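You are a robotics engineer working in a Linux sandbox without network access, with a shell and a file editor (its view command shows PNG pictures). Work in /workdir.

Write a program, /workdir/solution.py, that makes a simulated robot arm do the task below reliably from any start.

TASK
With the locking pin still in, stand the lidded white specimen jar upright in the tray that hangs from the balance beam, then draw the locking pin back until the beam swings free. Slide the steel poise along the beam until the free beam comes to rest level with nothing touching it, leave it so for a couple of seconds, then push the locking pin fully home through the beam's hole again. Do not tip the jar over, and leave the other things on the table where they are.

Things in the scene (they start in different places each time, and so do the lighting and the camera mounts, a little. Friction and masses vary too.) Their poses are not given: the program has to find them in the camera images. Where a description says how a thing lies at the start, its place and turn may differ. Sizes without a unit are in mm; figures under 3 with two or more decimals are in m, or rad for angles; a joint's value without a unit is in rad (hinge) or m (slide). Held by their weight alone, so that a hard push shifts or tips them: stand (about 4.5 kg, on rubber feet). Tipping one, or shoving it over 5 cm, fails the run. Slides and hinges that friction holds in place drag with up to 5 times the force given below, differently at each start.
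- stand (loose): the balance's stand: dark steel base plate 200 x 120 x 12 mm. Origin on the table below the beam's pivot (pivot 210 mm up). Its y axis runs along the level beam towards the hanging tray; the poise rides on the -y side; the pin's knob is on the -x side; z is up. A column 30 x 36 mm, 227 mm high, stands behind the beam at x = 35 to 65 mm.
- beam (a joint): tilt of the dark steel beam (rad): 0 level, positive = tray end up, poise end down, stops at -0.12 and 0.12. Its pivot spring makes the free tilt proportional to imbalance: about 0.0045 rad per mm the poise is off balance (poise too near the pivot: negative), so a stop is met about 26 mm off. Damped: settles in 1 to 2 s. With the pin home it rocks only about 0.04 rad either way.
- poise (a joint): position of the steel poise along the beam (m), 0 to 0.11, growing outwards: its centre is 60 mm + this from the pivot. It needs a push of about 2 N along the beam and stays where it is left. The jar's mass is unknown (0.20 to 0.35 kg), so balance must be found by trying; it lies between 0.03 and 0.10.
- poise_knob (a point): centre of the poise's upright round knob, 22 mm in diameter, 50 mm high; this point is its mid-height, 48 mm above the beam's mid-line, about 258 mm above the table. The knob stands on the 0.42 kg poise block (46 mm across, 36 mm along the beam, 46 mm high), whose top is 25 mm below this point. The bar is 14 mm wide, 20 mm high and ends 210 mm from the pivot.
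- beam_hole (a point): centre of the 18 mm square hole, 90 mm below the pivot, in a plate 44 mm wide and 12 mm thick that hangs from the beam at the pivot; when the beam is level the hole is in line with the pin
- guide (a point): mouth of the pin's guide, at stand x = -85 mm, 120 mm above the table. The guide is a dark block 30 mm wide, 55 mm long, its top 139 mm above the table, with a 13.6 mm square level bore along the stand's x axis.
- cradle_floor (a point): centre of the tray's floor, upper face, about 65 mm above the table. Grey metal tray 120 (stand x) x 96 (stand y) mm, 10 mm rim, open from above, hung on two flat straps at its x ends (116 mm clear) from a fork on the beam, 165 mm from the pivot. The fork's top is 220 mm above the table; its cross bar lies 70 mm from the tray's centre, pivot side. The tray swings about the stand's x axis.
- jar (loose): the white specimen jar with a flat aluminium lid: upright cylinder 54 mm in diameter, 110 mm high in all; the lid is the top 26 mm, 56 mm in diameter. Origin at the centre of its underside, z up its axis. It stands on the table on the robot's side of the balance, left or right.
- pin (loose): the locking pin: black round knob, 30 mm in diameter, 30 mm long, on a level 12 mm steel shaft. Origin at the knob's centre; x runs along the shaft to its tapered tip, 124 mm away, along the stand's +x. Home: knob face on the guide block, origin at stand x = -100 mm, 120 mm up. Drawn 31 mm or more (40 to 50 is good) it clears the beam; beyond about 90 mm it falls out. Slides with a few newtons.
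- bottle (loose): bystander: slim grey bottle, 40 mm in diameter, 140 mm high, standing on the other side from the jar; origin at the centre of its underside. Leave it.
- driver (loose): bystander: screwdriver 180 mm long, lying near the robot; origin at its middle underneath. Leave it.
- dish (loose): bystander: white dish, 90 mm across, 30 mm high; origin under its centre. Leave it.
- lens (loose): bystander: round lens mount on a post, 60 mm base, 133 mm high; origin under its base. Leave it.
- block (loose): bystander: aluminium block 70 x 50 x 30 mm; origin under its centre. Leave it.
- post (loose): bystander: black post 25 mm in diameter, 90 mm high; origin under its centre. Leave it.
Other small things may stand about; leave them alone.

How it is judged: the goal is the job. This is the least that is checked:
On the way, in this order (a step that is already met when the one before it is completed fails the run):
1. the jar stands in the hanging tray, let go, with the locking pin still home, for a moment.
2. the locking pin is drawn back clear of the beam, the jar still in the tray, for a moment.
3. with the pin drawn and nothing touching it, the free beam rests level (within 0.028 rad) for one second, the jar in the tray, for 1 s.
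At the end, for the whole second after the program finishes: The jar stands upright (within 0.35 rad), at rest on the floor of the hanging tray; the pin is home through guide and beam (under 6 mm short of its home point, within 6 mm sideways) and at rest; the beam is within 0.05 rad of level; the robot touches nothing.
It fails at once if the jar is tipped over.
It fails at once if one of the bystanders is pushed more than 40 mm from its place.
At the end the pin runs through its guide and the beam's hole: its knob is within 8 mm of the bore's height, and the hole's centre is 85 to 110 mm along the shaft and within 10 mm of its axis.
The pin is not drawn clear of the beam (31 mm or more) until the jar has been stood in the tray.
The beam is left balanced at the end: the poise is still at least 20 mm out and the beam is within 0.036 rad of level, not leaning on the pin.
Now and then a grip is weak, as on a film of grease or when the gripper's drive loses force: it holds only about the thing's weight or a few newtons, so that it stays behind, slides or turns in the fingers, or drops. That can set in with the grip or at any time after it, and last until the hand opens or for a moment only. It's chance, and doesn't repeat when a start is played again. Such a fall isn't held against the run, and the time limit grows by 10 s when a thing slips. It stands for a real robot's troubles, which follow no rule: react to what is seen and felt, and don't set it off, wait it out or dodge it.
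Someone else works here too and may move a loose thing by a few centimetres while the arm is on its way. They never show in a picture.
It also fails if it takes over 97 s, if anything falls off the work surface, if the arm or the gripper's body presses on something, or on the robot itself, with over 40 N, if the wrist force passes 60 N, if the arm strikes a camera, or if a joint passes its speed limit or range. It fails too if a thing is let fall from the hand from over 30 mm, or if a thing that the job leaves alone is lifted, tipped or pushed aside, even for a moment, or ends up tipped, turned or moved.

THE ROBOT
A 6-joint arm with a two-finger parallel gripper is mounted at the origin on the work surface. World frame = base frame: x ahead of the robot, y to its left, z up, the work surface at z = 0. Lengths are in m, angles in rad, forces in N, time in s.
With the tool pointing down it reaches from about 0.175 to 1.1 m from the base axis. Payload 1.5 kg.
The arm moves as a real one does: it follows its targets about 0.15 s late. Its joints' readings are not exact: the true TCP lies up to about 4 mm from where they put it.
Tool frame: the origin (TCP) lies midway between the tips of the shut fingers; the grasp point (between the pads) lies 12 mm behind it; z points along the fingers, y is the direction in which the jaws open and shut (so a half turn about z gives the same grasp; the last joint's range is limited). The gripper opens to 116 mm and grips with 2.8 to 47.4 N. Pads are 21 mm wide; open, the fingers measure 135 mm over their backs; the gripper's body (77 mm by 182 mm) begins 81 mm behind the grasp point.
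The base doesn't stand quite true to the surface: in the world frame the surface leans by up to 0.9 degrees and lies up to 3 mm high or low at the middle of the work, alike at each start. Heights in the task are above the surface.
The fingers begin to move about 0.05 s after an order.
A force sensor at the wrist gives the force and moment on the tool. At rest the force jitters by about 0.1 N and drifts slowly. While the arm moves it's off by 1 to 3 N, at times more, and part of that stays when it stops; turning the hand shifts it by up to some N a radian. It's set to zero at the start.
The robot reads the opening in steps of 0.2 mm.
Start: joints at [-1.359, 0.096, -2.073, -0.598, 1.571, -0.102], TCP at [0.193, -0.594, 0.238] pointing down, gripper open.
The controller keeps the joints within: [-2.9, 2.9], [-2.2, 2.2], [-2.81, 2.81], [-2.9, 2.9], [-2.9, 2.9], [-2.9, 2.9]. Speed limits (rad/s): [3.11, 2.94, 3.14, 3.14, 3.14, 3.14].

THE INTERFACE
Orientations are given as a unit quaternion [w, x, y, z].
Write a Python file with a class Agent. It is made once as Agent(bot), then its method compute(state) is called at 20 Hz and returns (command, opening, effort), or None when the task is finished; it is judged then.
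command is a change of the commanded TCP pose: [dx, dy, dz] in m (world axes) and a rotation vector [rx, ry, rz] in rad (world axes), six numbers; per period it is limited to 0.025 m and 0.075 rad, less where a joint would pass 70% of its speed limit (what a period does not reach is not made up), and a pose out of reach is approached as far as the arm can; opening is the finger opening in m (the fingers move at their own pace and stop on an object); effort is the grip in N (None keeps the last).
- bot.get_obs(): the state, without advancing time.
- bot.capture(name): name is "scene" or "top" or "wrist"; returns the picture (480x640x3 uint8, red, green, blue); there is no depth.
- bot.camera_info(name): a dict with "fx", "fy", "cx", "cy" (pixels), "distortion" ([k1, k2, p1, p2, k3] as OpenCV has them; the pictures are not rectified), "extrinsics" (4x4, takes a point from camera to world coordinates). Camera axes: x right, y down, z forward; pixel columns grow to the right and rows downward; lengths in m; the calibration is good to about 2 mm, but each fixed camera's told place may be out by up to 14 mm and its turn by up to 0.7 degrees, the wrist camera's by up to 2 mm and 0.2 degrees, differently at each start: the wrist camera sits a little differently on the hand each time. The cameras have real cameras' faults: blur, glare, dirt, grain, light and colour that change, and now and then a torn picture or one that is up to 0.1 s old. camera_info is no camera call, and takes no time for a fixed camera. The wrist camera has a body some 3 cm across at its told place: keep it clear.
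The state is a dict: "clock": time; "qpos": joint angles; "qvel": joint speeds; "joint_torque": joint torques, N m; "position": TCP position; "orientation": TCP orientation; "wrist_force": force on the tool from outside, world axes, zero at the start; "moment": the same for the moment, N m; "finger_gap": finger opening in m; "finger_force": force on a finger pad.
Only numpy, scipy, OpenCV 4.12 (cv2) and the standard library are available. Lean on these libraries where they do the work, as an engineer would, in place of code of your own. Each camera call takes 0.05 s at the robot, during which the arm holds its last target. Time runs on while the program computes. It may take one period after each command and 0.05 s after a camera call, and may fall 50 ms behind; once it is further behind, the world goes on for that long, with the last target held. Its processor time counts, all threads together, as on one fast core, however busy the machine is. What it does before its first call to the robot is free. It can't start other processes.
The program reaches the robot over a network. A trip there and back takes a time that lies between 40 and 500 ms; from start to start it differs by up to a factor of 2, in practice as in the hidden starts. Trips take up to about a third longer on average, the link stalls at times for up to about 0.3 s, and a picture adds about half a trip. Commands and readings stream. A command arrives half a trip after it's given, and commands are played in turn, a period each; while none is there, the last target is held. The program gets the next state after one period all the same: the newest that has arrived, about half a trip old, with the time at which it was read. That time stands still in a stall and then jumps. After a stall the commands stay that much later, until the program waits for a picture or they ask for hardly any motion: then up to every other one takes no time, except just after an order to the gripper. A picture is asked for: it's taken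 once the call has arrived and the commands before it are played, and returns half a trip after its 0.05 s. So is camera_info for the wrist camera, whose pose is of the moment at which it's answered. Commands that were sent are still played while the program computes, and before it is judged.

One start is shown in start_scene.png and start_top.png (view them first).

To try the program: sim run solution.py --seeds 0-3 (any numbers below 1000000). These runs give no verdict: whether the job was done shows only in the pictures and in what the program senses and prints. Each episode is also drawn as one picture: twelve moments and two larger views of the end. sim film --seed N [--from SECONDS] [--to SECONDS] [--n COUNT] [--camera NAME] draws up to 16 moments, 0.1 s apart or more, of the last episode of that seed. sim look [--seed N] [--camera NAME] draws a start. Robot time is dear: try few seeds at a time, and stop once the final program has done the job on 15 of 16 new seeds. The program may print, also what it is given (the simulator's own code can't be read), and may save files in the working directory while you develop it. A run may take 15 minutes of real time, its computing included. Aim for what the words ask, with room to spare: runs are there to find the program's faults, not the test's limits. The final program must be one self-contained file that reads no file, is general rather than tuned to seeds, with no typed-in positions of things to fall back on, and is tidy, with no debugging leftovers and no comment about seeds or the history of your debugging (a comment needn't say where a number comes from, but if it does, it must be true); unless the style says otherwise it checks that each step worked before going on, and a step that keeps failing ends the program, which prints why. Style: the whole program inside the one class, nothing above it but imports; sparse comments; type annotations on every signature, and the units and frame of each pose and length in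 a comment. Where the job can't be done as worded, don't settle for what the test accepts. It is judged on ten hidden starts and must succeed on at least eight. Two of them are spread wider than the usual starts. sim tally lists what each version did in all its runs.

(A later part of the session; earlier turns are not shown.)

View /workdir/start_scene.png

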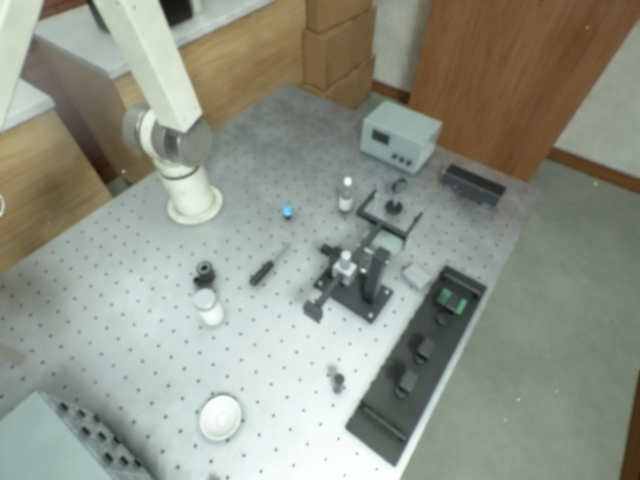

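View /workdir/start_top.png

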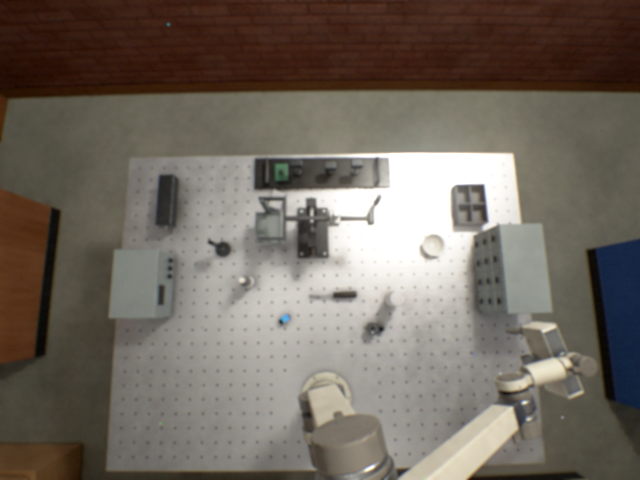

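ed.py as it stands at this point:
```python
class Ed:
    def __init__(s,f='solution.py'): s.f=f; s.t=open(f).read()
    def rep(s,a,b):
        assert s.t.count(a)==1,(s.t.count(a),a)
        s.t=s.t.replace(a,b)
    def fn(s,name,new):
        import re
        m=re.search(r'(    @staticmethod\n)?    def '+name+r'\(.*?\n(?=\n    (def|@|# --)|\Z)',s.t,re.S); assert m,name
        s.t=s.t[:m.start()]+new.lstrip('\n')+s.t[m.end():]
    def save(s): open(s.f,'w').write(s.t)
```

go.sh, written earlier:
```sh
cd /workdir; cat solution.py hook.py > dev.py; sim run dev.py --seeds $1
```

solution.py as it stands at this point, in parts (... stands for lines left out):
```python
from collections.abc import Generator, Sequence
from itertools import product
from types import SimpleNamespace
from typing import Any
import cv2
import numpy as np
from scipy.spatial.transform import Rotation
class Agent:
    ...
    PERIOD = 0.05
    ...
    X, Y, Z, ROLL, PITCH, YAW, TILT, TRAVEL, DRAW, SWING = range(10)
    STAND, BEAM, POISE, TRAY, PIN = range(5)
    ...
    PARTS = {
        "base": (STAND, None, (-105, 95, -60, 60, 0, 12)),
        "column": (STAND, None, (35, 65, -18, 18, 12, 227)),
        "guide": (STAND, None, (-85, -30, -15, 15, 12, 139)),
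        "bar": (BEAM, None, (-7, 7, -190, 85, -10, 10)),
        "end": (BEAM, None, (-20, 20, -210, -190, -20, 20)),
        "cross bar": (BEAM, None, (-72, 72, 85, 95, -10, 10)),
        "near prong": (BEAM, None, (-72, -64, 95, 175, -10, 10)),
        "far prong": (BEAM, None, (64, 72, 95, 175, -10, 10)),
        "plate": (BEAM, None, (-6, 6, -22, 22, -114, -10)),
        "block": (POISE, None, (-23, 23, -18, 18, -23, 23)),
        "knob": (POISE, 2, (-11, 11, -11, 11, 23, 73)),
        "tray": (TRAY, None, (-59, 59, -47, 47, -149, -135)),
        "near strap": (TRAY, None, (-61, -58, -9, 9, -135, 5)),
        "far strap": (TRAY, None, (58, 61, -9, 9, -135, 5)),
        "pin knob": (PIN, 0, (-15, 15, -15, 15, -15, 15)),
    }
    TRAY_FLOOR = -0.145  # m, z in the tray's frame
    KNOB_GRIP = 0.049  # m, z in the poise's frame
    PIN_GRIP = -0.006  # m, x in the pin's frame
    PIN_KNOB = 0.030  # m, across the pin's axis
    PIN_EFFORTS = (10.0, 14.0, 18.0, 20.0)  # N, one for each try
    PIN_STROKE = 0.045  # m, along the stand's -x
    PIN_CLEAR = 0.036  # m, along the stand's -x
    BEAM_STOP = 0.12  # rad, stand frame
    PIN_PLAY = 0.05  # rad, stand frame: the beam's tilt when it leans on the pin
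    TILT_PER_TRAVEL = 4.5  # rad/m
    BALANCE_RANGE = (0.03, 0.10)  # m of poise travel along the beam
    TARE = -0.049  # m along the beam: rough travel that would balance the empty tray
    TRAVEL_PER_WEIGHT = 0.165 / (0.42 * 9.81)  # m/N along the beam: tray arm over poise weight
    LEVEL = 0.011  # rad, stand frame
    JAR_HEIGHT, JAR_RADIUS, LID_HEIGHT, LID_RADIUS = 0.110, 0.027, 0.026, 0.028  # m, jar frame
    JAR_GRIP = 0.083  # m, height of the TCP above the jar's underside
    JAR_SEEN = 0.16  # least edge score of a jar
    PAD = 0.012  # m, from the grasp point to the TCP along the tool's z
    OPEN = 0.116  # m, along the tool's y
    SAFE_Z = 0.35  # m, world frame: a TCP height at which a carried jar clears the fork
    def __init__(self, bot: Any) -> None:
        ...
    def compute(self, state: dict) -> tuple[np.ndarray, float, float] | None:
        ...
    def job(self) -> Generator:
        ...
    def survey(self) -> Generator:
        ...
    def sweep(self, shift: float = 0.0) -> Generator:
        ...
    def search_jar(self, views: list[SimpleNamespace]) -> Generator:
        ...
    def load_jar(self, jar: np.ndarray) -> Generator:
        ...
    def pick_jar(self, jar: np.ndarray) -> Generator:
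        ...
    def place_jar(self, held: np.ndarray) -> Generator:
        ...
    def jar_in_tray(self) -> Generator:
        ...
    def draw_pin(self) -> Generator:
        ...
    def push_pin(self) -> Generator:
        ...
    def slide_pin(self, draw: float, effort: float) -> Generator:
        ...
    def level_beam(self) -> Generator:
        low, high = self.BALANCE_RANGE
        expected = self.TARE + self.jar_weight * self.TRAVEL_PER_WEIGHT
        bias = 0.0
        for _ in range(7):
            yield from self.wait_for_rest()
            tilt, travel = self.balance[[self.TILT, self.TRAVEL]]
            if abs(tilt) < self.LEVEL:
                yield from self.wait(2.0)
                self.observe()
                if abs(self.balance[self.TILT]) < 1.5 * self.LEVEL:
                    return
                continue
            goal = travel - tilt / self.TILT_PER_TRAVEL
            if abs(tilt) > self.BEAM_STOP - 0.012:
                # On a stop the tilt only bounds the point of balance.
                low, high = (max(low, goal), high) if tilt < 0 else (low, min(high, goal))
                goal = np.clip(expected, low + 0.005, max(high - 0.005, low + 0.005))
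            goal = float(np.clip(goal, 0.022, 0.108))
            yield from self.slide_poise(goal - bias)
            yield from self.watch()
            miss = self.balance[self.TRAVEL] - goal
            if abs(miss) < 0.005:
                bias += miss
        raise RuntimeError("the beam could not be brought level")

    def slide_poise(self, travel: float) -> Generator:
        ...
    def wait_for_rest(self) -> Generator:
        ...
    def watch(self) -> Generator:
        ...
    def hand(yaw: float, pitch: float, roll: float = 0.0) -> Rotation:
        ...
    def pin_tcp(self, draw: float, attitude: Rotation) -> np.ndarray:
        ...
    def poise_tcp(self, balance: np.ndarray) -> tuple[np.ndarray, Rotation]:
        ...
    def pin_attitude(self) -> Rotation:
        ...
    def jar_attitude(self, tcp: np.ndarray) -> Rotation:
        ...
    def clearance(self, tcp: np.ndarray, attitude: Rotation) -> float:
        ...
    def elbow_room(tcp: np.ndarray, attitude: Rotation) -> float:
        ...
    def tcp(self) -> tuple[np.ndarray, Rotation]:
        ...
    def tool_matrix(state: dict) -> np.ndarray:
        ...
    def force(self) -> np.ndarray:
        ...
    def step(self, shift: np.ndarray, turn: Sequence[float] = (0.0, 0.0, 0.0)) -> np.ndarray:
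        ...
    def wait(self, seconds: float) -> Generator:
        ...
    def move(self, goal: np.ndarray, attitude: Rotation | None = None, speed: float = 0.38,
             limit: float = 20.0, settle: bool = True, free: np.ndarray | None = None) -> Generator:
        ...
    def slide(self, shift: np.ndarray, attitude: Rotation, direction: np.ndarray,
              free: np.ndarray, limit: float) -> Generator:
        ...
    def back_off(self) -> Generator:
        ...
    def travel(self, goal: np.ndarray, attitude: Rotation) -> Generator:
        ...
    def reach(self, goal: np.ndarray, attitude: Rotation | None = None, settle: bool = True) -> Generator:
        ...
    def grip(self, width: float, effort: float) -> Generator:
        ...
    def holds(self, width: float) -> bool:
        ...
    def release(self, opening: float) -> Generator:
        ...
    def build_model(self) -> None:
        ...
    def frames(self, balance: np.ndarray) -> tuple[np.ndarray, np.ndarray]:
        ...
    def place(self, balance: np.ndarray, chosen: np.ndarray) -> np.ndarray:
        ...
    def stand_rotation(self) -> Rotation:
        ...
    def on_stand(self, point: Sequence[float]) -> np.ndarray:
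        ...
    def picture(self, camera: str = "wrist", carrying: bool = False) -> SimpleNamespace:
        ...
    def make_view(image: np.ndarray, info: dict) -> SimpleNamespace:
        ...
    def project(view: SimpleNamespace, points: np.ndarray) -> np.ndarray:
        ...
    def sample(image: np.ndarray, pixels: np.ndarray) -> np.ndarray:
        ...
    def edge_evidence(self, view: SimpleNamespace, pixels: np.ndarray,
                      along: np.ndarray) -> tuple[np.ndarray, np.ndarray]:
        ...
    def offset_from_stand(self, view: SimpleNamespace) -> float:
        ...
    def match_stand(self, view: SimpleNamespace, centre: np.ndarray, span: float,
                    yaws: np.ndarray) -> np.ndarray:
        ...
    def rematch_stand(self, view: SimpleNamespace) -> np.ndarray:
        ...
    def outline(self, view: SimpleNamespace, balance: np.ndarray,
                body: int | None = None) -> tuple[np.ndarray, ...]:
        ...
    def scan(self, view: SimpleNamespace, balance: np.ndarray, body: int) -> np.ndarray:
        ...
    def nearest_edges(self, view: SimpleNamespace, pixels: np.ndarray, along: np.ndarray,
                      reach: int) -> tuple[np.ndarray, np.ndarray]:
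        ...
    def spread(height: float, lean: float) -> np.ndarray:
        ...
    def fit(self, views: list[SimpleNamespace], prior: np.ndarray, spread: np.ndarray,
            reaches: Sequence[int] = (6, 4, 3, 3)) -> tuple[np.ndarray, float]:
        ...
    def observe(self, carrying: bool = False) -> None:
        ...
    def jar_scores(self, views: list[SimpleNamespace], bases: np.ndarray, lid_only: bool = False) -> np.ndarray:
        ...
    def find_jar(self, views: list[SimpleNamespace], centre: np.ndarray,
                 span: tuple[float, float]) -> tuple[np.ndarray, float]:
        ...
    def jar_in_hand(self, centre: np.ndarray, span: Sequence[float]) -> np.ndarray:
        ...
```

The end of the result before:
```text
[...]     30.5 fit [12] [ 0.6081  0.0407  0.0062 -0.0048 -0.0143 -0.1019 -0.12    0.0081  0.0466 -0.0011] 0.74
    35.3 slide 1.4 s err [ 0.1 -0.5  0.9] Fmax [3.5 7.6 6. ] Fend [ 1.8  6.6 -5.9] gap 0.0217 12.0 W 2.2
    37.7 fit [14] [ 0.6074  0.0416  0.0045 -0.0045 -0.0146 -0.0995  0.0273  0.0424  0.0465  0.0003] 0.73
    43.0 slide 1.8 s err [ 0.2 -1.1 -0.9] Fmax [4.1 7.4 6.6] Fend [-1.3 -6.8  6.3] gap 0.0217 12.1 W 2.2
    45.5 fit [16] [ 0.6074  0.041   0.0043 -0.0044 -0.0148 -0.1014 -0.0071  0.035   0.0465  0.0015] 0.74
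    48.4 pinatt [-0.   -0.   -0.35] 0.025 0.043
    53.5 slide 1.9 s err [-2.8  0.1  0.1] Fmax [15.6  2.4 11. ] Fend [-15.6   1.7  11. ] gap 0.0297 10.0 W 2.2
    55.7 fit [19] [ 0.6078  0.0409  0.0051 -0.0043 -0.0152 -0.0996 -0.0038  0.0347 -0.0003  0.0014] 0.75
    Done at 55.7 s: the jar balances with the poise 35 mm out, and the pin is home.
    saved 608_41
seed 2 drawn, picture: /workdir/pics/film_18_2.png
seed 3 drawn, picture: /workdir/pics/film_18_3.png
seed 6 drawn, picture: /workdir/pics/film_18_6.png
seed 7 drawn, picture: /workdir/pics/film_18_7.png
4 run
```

```bash
cd /workdir; python3 - <<'E' && bash go.sh 8-15 | grep -v -e pinatt -e drawn
from ed import Ed
e=Ed(); e.rep("bias += miss","bias += 0.6 * miss"); e.save()
E
```

```text
seed 8: ran (57.82 s, 2.39 s of it while the program computed)
  peaks (forces smoothed over 0.04 s; joint_speed as a share of its limit): {'wrist_N': 21.49, 'joint_speed': 0.34}; upsets: ['jar was moved 16 mm at 8.1 s']
  printed:
    6.1 fit [1, 2, 3] [ 0.6593  0.1582  0.002  -0.0099 -0.0142  0.0972  0.0534  0.0095  0.0013  0.016 ] 0.66
    6.1 jar [1, 2, 3] [ 0.4691  0.1505 -0.0009] d [-0.021  0.009 -0.   ] 0.52
    8.7 jar [4] [ 0.4777  0.1654 -0.0009] d [0.009 0.015 0.   ] 0.43
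    9.3 jar [5] [ 0.4775  0.1684 -0.0009] d [-0.     0.003 -0.   ] 0.44
    10.9 jar [6] [ 0.4762  0.1662 -0.0009] d [-0.001 -0.002 -0.   ] 0.67
    12.0 lid [-0.002 -0.001  0.085] 0.055349999999999996 35.0
    13.1 lid [-0.002 -0.001  0.085] 0.055349999999999996 35.0
    15.3 fit [9] [ 0.6558  0.1575  0.0037 -0.0095 -0.0146  0.0941  0.0538  0.0097  0.0012  0.0165] 0.59
    15.5 lid [-0.002 -0.001  0.084] 0.055349999999999996 35.0
    21.5 fit [11] [ 0.6581  0.1587  0.005  -0.009  -0.015   0.0954 -0.0617  0.009  -0.0002  0.0363] 0.66
    21.7 jar [12] [0.6417 0.3223 0.0584] d [ 0.001 -0.006  0.   ] 0.64
    26.7 slide 2.2 s err [0.4 0.6 1.1] Fmax [2.8 4.1 1.6] Fend [ 0.3  0.1 -1.1] gap 0.0297 10.0 W 3.4
    28.9 fit [13] [ 0.6594  0.1588  0.0047 -0.0086 -0.0153  0.0956 -0.1202  0.009   0.047   0.0387] 0.67
    36.5 slide 4.2 s err [ 0.9  0.2 -1. ] Fmax [9.7 4.8 5.4] Fend [-5.7  3.5 -0.2] gap 0.0217 12.1 W 3.4
    38.9 fit [15] [ 0.6579  0.1597  0.0044 -0.0078 -0.0159  0.0964  0.0403  0.0888  0.0464  0.0263] 0.71
    39.5 fit [16] [ 0.6583  0.1592  0.0048 -0.0075 -0.0162  0.0981  0.0443  0.0887  0.0463  0.0206] 0.68
    43.7 slide 1.3 s err [ 0.1 -0.1 -0.1] Fmax [7.6 4.4 2.5] Fend [-2.9 -3.6  2.3] gap 0.0217 12.0 W 3.4
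    46.1 fit [17] [ 0.658   0.159   0.0048 -0.0072 -0.0165  0.0953 -0.0025  0.0789  0.0461  0.0262] 0.69
    54.2 slide 2.0 s err [-2.2  0.1  0.1] Fmax [13.3  0.8  8.9] Fend [-13.3  -0.3   8.9] gap 0.0297 10.0 W 3.4
    56.3 fit [20] [ 0.6583  0.1592  0.0051 -0.0062 -0.0173  0.0967 -0.0021  0.0788 -0.0003  0.0277] 0.7
    Done at 56.3 s: the jar balances with the poise 79 mm out, and the pin is home.
    saved 658_159
seed 9: ran (61.58 s, 2.48 s of it while the program computed)
  peaks (forces smoothed over 0.04 s; joint_speed as a share of its limit): {'wrist_N': 13.68, 'joint_speed': 0.36}; upsets: ['jar was moved 22 mm at 9.6 s']
  printed:
    6.0 fit [1, 2, 3] [ 0.6352 -0.0015  0.0049 -0.0075 -0.018   0.095   0.0486  0.0083 -0.0004 -0.0003] 0.69
    6.0 jar [1, 2, 3] [ 0.4659 -0.4085  0.0041] d [-0.    -0.391  0.002] 0.58
    10.5 jar [4] [ 0.4481 -0.4166  0.0038] d [-0.018 -0.008 -0.   ] 0.48
    11.2 jar [5] [ 0.4468 -0.4183  0.0038] d [-0.001 -0.002 -0.   ] 0.48
    12.9 jar [6] [ 0.4473 -0.4183  0.0038] d [0.001 0.    0.   ] 0.66
    14.0 lid [-0.002  0.001  0.088] 0.055555 35.0
    15.0 lid [-0.002  0.001  0.088] 0.055555 35.0
    18.5 lid [-0.002  0.001  0.091] 0.055555 35.0
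    24.5 fit [11] [ 0.6345 -0.0007  0.0059 -0.007  -0.0187  0.0962 -0.0598  0.0077 -0.0002  0.0172] 0.7
    24.8 jar [12] [0.6204 0.1607 0.0599] d [ 0.003 -0.005  0.   ] 0.49
    29.7 slide 2.1 s err [0.  0.1 1.5] Fmax [2.4 6.  1.9] Fend [ 0.2  1.7 -1.1] gap 0.0297 10.0 W 3.54
    32.0 fit [13] [ 0.6355 -0.001   0.0073 -0.007  -0.0187  0.0958 -0.1222  0.0075  0.0459  0.0168] 0.74
    38.7 slide 3.2 s err [ 0.2  0.1 -0.9] Fmax [ 9.3 10.4  4.6] Fend [ 1.9  9.4 -4.6] gap 0.0217 12.0 W 3.54
    41.4 fit [15] [ 0.6346 -0.0004  0.006  -0.0068 -0.0187  0.0973  0.015   0.0943  0.0459  0.0154] 0.71
    46.9 slide 2.0 s err [ 0.1 -0.2  0.8] Fmax [5.2 9.5 3.3] Fend [-2.  -9.5  3.3] gap 0.0217 12.0 W 3.54
    49.3 fit [17] [ 0.6344 -0.0008  0.006  -0.0068 -0.0186  0.0956  0.0038  0.0924  0.0459  0.0161] 0.7
    57.4 slide 2.0 s err [-1.3  0.9  0.4] Fmax [11.7  5.   7.1] Fend [0.  2.1 1. ] gap 0.0297 8.4 W 3.54
    59.9 fit [20] [ 0.6348 -0.0015  0.0065 -0.0068 -0.0185  0.0962  0.0052  0.0923 -0.0006  0.0164] 0.69
    Done at 59.9 s: the jar balances with the poise 92 mm out, and the pin is home.
    saved 635_-2
seed 10: ran (50.62 s, 1.92 s of it while the program computed)
  peaks (forces smoothed over 0.04 s; joint_speed as a share of its limit): {'wrist_N': 18.42, 'joint_speed': 0.38}
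  printed:
    6.0 fit [1, 2, 3] [ 0.6326 -0.0595  0.0037 -0.0018 -0.0178 -0.1308  0.0479  0.0182 -0.0015  0.0004] 0.71
    6.0 jar [1, 2, 3] [ 0.3305 -0.2878 -0.0006] d [-0.134 -0.25  -0.001] 0.62
    10.2 jar [4] [ 0.3302 -0.2893 -0.0006] d [-0.    -0.001  0.   ] 0.64
    11.9 jar [5] [ 0.3302 -0.2898 -0.0006] d [ 0. -0.  0.] 0.68
    12.9 lid [-0.001 -0.001  0.087] 0.055349999999999996 35.0
    14.1 lid [-0.001 -0.001  0.086] 0.055349999999999996 35.0
    17.3 lid [-0.001 -0.001  0.086] 0.055349999999999996 35.0
    23.1 fit [10] [ 0.6325 -0.0592  0.0039 -0.0014 -0.0184 -0.1268 -0.0541  0.0166 -0.0003 -0.0072] 0.68
    23.3 jar [11] [0.6549 0.1046 0.0598] d [0.003 0.001 0.   ] 0.52
    27.9 slide 1.9 s err [ 0.3 -0.1  1.3] Fmax [5.  1.9 2.5] Fend [ 0.4  1.1 -1.2] gap 0.0297 10.0 W 2.49
    30.5 fit [12] [ 0.6336 -0.0593  0.0055 -0.0012 -0.0186 -0.1281 -0.1212  0.0167  0.0477 -0.0098] 0.72
    36.4 slide 2.5 s err [ 0.  -0.1 -1.4] Fmax [10.   8.2  5.3] Fend [ 2.5  7.1 -1.3] gap 0.0217 12.1 W 2.49
    38.9 fit [14] [ 0.6327 -0.0585  0.0044 -0.001  -0.0187 -0.1284 -0.0015  0.0498  0.0477 -0.0086] 0.69
    46.8 slide 2.0 s err [-2.6 -0.1  0.1] Fmax [13.7  0.7  9.7] Fend [-13.7  -0.7   9.7] gap 0.0297 10.0 W 2.49
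    49.1 fit [17] [ 0.6329 -0.0598  0.0046 -0.0008 -0.019  -0.1271  0.0026  0.0494 -0.0004 -0.0073] 0.65
    Done at 49.1 s: the jar balances with the poise 49 mm out, and the pin is home.
    saved 633_-60
seed 11: ran (56.73 s, 2.37 s of it while the program computed)
  peaks (forces smoothed over 0.04 s; joint_speed as a share of its limit): {'wrist_N': 17.75, 'joint_speed': 0.44}
  printed:
    6.2 fit [1, 2, 3] [ 0.5635  0.0422  0.001  -0.0055 -0.0196 -0.1747  0.0588  0.0123  0.0007  0.0077] 0.71
    6.2 jar [1, 2, 3] [ 0.4819  0.335  -0.0031] d [ 0.086  0.263 -0.001] 0.51
    9.6 jar [4] [ 0.4777  0.339  -0.0032] d [-0.004  0.004 -0.   ] 0.53
    11.2 jar [5] [ 0.476   0.3408 -0.0033] d [-0.002  0.002 -0.   ] 0.63
    12.3 lid [-0.003  0.     0.087] 0.055349999999999996 35.0
    13.3 lid [-0.003  0.     0.087] 0.055349999999999996 35.0
    15.7 fit [8] [ 0.5614  0.0428  0.0022 -0.0053 -0.02   -0.1802  0.0588  0.0126  0.0007  0.0075] 0.58
    15.8 lid [-0.003  0.     0.086] 0.055349999999999996 35.0
    22.0 fit [10] [ 0.5632  0.0431  0.0032 -0.0049 -0.0199 -0.1778 -0.0583  0.0116 -0.0002  0.0605] 0.69
    22.4 jar [11] [0.5897 0.2025 0.058 ] d [-0.003 -0.012  0.   ] 0.59
    27.2 slide 2.0 s err [0.3 0.1 1. ] Fmax [1.9 5.1 1.6] Fend [ 0.2 -0.3 -1.3] gap 0.0297 10.0 W 2.45
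    29.6 fit [12] [ 0.5639  0.0432  0.0044 -0.0047 -0.0202 -0.178  -0.124   0.0112  0.0469  0.0655] 0.74
    35.1 slide 2.0 s err [0.4 0.9 1.2] Fmax [6.  4.5 4.5] Fend [ 2.3  3.1 -4.3] gap 0.0217 12.0 W 2.45
    37.4 fit [14] [ 0.5628  0.0437  0.0031 -0.0044 -0.0202 -0.1767  0.0143  0.0516  0.0462  0.062 ] 0.71
    42.1 slide 1.1 s err [-0.2 -0.8 -0.4] Fmax [6.4 3.9 3.7] Fend [ 5.1 -3.5  3.6] gap 0.0217 12.1 W 2.45
    44.5 fit [16] [ 0.5628  0.0435  0.0029 -0.0043 -0.0203 -0.1766  0.0076  0.0501  0.0462  0.058 ] 0.7
    52.6 slide 2.0 s err [-1.6  0.8  0.4] Fmax [12.2  5.   8.6] Fend [-12.2   4.    8.6] gap 0.0297 10.0 W 2.45
    55.1 fit [19] [ 0.5634  0.0437  0.0032 -0.0041 -0.0204 -0.1789  0.0022  0.0501 -0.0001  0.0605] 0.68
    Done at 55.1 s: the jar balances with the poise 50 mm out, and the pin is home.
    saved 563_44
seed 12: ran (58.0 s, 2.41 s of it while the program computed)
  peaks (forces smoothed over 0.04 s; joint_speed as a share of its limit): {'wrist_N': 19.0, 'joint_speed': 0.37}
  printed:
    6.0 fit [1, 2, 3] [ 0.6043  0.0956  0.0049  0.0005 -0.0144 -0.1194  0.0553  0.0164  0.      0.0097] 0.68
    6.0 jar [1, 2, 3] [0.4656 0.3568 0.0026] d [0.03  0.241 0.   ] 0.52
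    9.4 jar [4] [0.4638 0.3625 0.0026] d [-0.002  0.006 -0.   ] 0.62
    11.0 jar [5] [0.4638 0.3625 0.0026] d [0. 0. 0.] 0.63
    12.1 lid [-0.002  0.     0.088] 0.055555 35.0
    13.1 lid [-0.002  0.     0.088] 0.055555 35.0
    15.6 lid [-0.002  0.     0.088] 0.055555 35.0
    21.6 fit [10] [ 0.6037  0.0964  0.0063  0.0011 -0.015  -0.1208 -0.0623  0.016  -0.0002  0.0179] 0.65
    21.9 jar [11] [0.6255 0.257  0.0613] d [ 0.002 -0.005  0.   ] 0.65
    26.6 slide 2.0 s err [0.3 0.1 1.1] Fmax [1.9 3.  1.4] Fend [ 0.2  0.6 -0.9] gap 0.0297 10.0 W 3.68
    29.0 fit [12] [ 0.6042  0.096   0.0074  0.0013 -0.0151 -0.1204 -0.1206  0.0151  0.0462  0.0152] 0.65
    35.2 slide 2.7 s err [ 0.5 -0.6 -0.2] Fmax [5.1 7.6 4.1] Fend [ 1.3  6.6 -4.1] gap 0.0217 12.0 W 3.68
    37.9 fit [14] [ 0.6037  0.0965  0.0065  0.0016 -0.0151 -0.1164  0.0286  0.0985  0.0462  0.0145] 0.68
    43.5 slide 1.8 s err [-0.1 -0.9 -1.6] Fmax [8.5 6.9 3.7] Fend [ 2.1 -6.7  3.3] gap 0.0217 12.1 W 3.68
    45.9 fit [16] [ 0.6036  0.0961  0.0062  0.0019 -0.0148 -0.1181  0.001   0.0921  0.0465  0.0146] 0.62
    54.1 slide 2.0 s err [-1.4 -0.   0.5] Fmax [13.2  1.  12.1] Fend [-13.2  -1.   12.1] gap 0.0297 10.0 W 3.68
    56.4 fit [19] [ 0.6037  0.0963  0.0067  0.0024 -0.0144 -0.1184  0.0001  0.0921 -0.0002  0.017 ] 0.6
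    Done at 56.4 s: the jar balances with the poise 92 mm out, and the pin is home.
    saved 604_96
seed 13: ran (61.12 s, 2.29 s of it while the program computed)
  peaks (forces smoothed over 0.04 s; joint_speed as a share of its limit): {'wrist_N': 11.19, 'joint_speed': 0.41}; upsets: ['jar was moved 32 mm at 8.6 s']
  printed:
    6.2 fit [1, 2, 3] [ 0.5561  0.0397  0.0026 -0.0044 -0.0203 -0.09    0.054   0.0184  0.0004  0.0033] 0.72
    6.2 jar [1, 2, 3] [ 0.3269  0.279  -0.0034] d [-0.06   0.224 -0.003] 0.43
    9.4 jar [4] [ 0.3078  0.2563 -0.0036] d [-0.019 -0.023 -0.   ] 0.66
    10.4 jar [5] [ 0.3077  0.2553 -0.0036] d [-0.    -0.001  0.   ] 0.53
    12.3 jar [6] [ 0.3077  0.2558 -0.0036] d [0.    0.001 0.   ] 0.58
    The grip is weak.
    15.3 lid [0.    0.    0.083] 0.055349999999999996 35.0
    16.4 lid [0.    0.    0.083] 0.055349999999999996 35.0
    19.2 lid [0.    0.    0.082] 0.055349999999999996 35.0
    25.5 fit [11] [ 0.5552  0.0395  0.0046 -0.0038 -0.0207 -0.0923 -0.0583  0.0178  0.      0.0316] 0.73
    25.9 jar [12] [0.5722 0.2015 0.0595] d [ 0.002 -0.007  0.   ] 0.55
    30.8 slide 2.0 s err [-0.   1.8  0.8] Fmax [4.2 6.4 2.2] Fend [ 0.6 -2.8 -1.5] gap 0.0297 10.0 W 2.6
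    33.2 fit [13] [ 0.5559  0.0407  0.0065 -0.0036 -0.0206 -0.0915 -0.1237  0.0174  0.046   0.0287] 0.73
    38.4 slide 1.6 s err [ 0.3 -1.6  0.9] Fmax [3.6 9.  5.9] Fend [ 0.4  7.7 -5.8] gap 0.0217 12.0 W 2.6
    41.1 fit [15] [ 0.5553  0.0408  0.0053 -0.0035 -0.0204 -0.0911  0.0248  0.0607  0.046   0.0277] 0.7
    46.5 slide 1.7 s err [ 0.4 -0.7 -0.5] Fmax [5.3 8.2 5.2] Fend [-5.3 -7.9  4.9] gap 0.0217 12.1 W 2.6
    49.0 fit [17] [ 0.555   0.0402  0.005  -0.0037 -0.0199 -0.092   0.0105  0.0574  0.046   0.0281] 0.71
    57.3 slide 1.9 s err [0.2 0.4 0.6] Fmax [1.1 0.7 1.2] Fend [-0.9 -0.1  0. ] gap 0.0297 10.0 W 2.6
    59.6 fit [20] [ 0.5553  0.0401  0.0054 -0.0038 -0.0197 -0.0914  0.0115  0.0574 -0.0003  0.0283] 0.72
    Done at 59.6 s: the jar balances with the poise 57 mm out, and the pin is home.
    saved 555_40
seed 14: ran (48.78 s, 1.92 s of it while the program computed)
  peaks (forces smoothed over 0.04 s; joint_speed as a share of its limit): {'wrist_N': 21.95, 'joint_speed': 0.38}
  printed:
    6.0 fit [1, 2, 3] [ 0.5555  0.0224  0.0027 -0.0034 -0.0146  0.126   0.0461  0.0112  0.      0.0072] 0.66
    6.0 jar [1, 2, 3] [ 0.3173  0.342  -0.0013] d [-0.07   0.341 -0.002] 0.52
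    9.2 jar [4] [ 0.3166  0.343  -0.0013] d [-0.001  0.001 -0.   ] 0.55
    10.9 jar [5] [ 0.3176  0.3435 -0.0013] d [0.001 0.001 0.   ] 0.5
    11.9 lid [-0.003  0.     0.086] 0.055555 35.0
    13.0 lid [-0.003  0.     0.086] 0.055555 35.0
    15.6 lid [-0.003  0.     0.087] 0.055555 35.0
    21.7 fit [10] [ 0.5556  0.0223  0.0051 -0.0031 -0.0147  0.1285 -0.0571  0.0103 -0.0006  0.009 ] 0.69
    22.0 jar [11] [0.5308 0.1841 0.0601] d [-0.003 -0.003 -0.   ] 0.61
    26.8 slide 2.0 s err [0.1 0.3 0.6] Fmax [2.2 3.3 2.6] Fend [ 0.2  0.2 -1.1] gap 0.0297 10.0 W 2.26
    29.2 fit [12] [ 0.5559  0.0222  0.0059 -0.0032 -0.0149  0.128  -0.1233  0.0098  0.0477  0.0081] 0.73
    34.2 slide 1.6 s err [-0.2 -0.7  0.2] Fmax [6.  7.8 5.8] Fend [ 5.   7.2 -5.3] gap 0.0217 12.0 W 2.26
    36.9 fit [14] [ 0.5554  0.0228  0.0045 -0.0033 -0.0151  0.1279 -0.0015  0.0467  0.0481  0.0103] 0.68
    44.7 slide 1.9 s err [-2.6 -0.   0.5] Fmax [10.6  0.7  6.6] Fend [-10.6  -0.7   6.6] gap 0.0297 10.0 W 2.26
    47.2 fit [17] [ 0.5557  0.0222  0.0048 -0.0034 -0.0151  0.1285 -0.0001  0.0466 -0.0005  0.0099] 0.69
    Done at 47.2 s: the jar balances with the poise 47 mm out, and the pin is home.
    saved 556_22
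seed 15: ran (58.05 s, 1.43 s of it while the program computed)
  peaks (forces smoothed over 0.04 s; joint_speed as a share of its limit): {'wrist_N': 1.72, 'joint_speed': 0.3}
  printed:
    6.4 fit [1, 2, 3] [ 0.6158 -0.0062  0.0043 -0.0024 -0.008  -0.1681  0.0504  0.0189 -0.0002  0.0079] 0.62
    6.4 jar [1, 2, 3] [0.573  0.447  0.0023] d [ 0.125  0.425 -0.001] 0.37
    10.2 jar [4] [0.5885 0.4496 0.0024] d [0.015 0.003 0.   ] 0.46
    10.9 jar [5] [0.5924 0.4494 0.0024] d [ 0.004 -0.     0.   ] 0.49
    12.7 jar [6] [0.5791 0.4577 0.0023] d [-0.013  0.008 -0.   ] 0.42
    14.1 jar [7] [0.5892 0.454  0.0024] d [ 0.01  -0.004  0.   ] 0.48
    15.7 jar [8] [0.5959 0.4482 0.0025] d [ 0.007 -0.006  0.   ] 0.34
    17.2 jar [9] [0.5944 0.4496 0.0025] d [-0.001  0.001 -0.   ] 0.49
    18.8 jar [10] [0.5791 0.4577 0.0023] d [-0.015  0.008 -0.   ] 0.43
    The jar is not held; looking for it.
    19.6 jar [11] [0.5926 0.4513 0.0024] d [0.02  0.004 0.   ] 0.51
    20.6 jar [12] [0.5926 0.4503 0.0024] d [ 0.    -0.001  0.   ] 0.48
    22.2 jar [13] [0.579  0.4576 0.0023] d [-0.014  0.007 -0.   ] 0.44
    23.8 jar [14] [0.5885 0.4535 0.0024] d [ 0.01  -0.004  0.   ] 0.49
    25.5 jar [15] [0.5767 0.455  0.0023] d [-0.012  0.002 -0.   ] 0.33
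    27.0 jar [16] [0.5875 0.4528 0.0024] d [ 0.011 -0.002  0.   ] 0.47
    28.7 jar [17] [0.5956 0.449  0.0025] d [ 0.008 -0.004  0.   ] 0.32
    30.2 jar [18] [0.5941 0.4493 0.0024] d [-0.001  0.    -0.   ] 0.49
    32.0 jar [19] [0.5793 0.4579 0.0023] d [-0.015  0.009 -0.   ] 0.44
    The jar is not held; looking for it.
    32.8 jar [20] [0.5931 0.4508 0.0024] d [ 0.001 -0.     0.   ] 0.52
    33.7 jar [21] [0.5926 0.4503 0.0024] d [-0. -0.  0.] 0.49
    35.5 jar [22] [0.5785 0.458  0.0023] d [-0.014  0.008 -0.   ] 0.42
    37.2 jar [23] [0.5879 0.4504 0.0024] d [ 0.009 -0.008  0.   ] 0.48
    38.1 jar [24] [0.5928 0.4494 0.0024] d [ 0.005 -0.001  0.   ] 0.49
    39.8 jar [25] [0.579  0.4576 0.0023] d [-0.014  0.008 -0.   ] 0.42
    41.3 jar [26] [0.5882 0.453  0.0024] d [ 0.009 -0.005  0.   ] 0.48
    43.0 jar [27] [0.5781 0.4572 0.0023] d [-0.01   0.004 -0.   ] 0.32
    The jar is not held; looking for it.
    43.8 jar [28] [0.5931 0.4508 0.0024] d [0. 0. 0.] 0.48
    44.6 jar [29] [0.5923 0.4499 0.0024] d [-0.001 -0.001  0.   ] 0.5
    46.2 jar [30] [0.579  0.4576 0.0023] d [-0.013  0.008 -0.   ] 0.41
    47.7 jar [31] [0.589  0.454  0.0024] d [ 0.01  -0.004  0.   ] 0.47
    49.3 jar [32] [0.5768 0.4545 0.0023] d [-0.012  0.001 -0.   ] 0.34
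    50.8 jar [33] [0.5877 0.4525 0.0024] d [ 0.011 -0.002  0.   ] 0.47
    52.5 jar [34] [0.5952 0.4492 0.0025] d [ 0.008 -0.003  0.   ] 0.32
    54.0 jar [35] [0.5943 0.4495 0.0025] d [-0.001  0.    -0.   ] 0.49
    55.7 jar [36] [0.579  0.4576 0.0023] d [-0.015  0.008 -0.   ] 0.43
    The jar is not held; looking for it.
    56.6 jar [37] [0.5931 0.4513 0.0024] d [0.    0.001 0.   ] 0.53
    Stopped at 56.4 s: the jar could not be stood in the tray
    saved 616_-6
8 run
```

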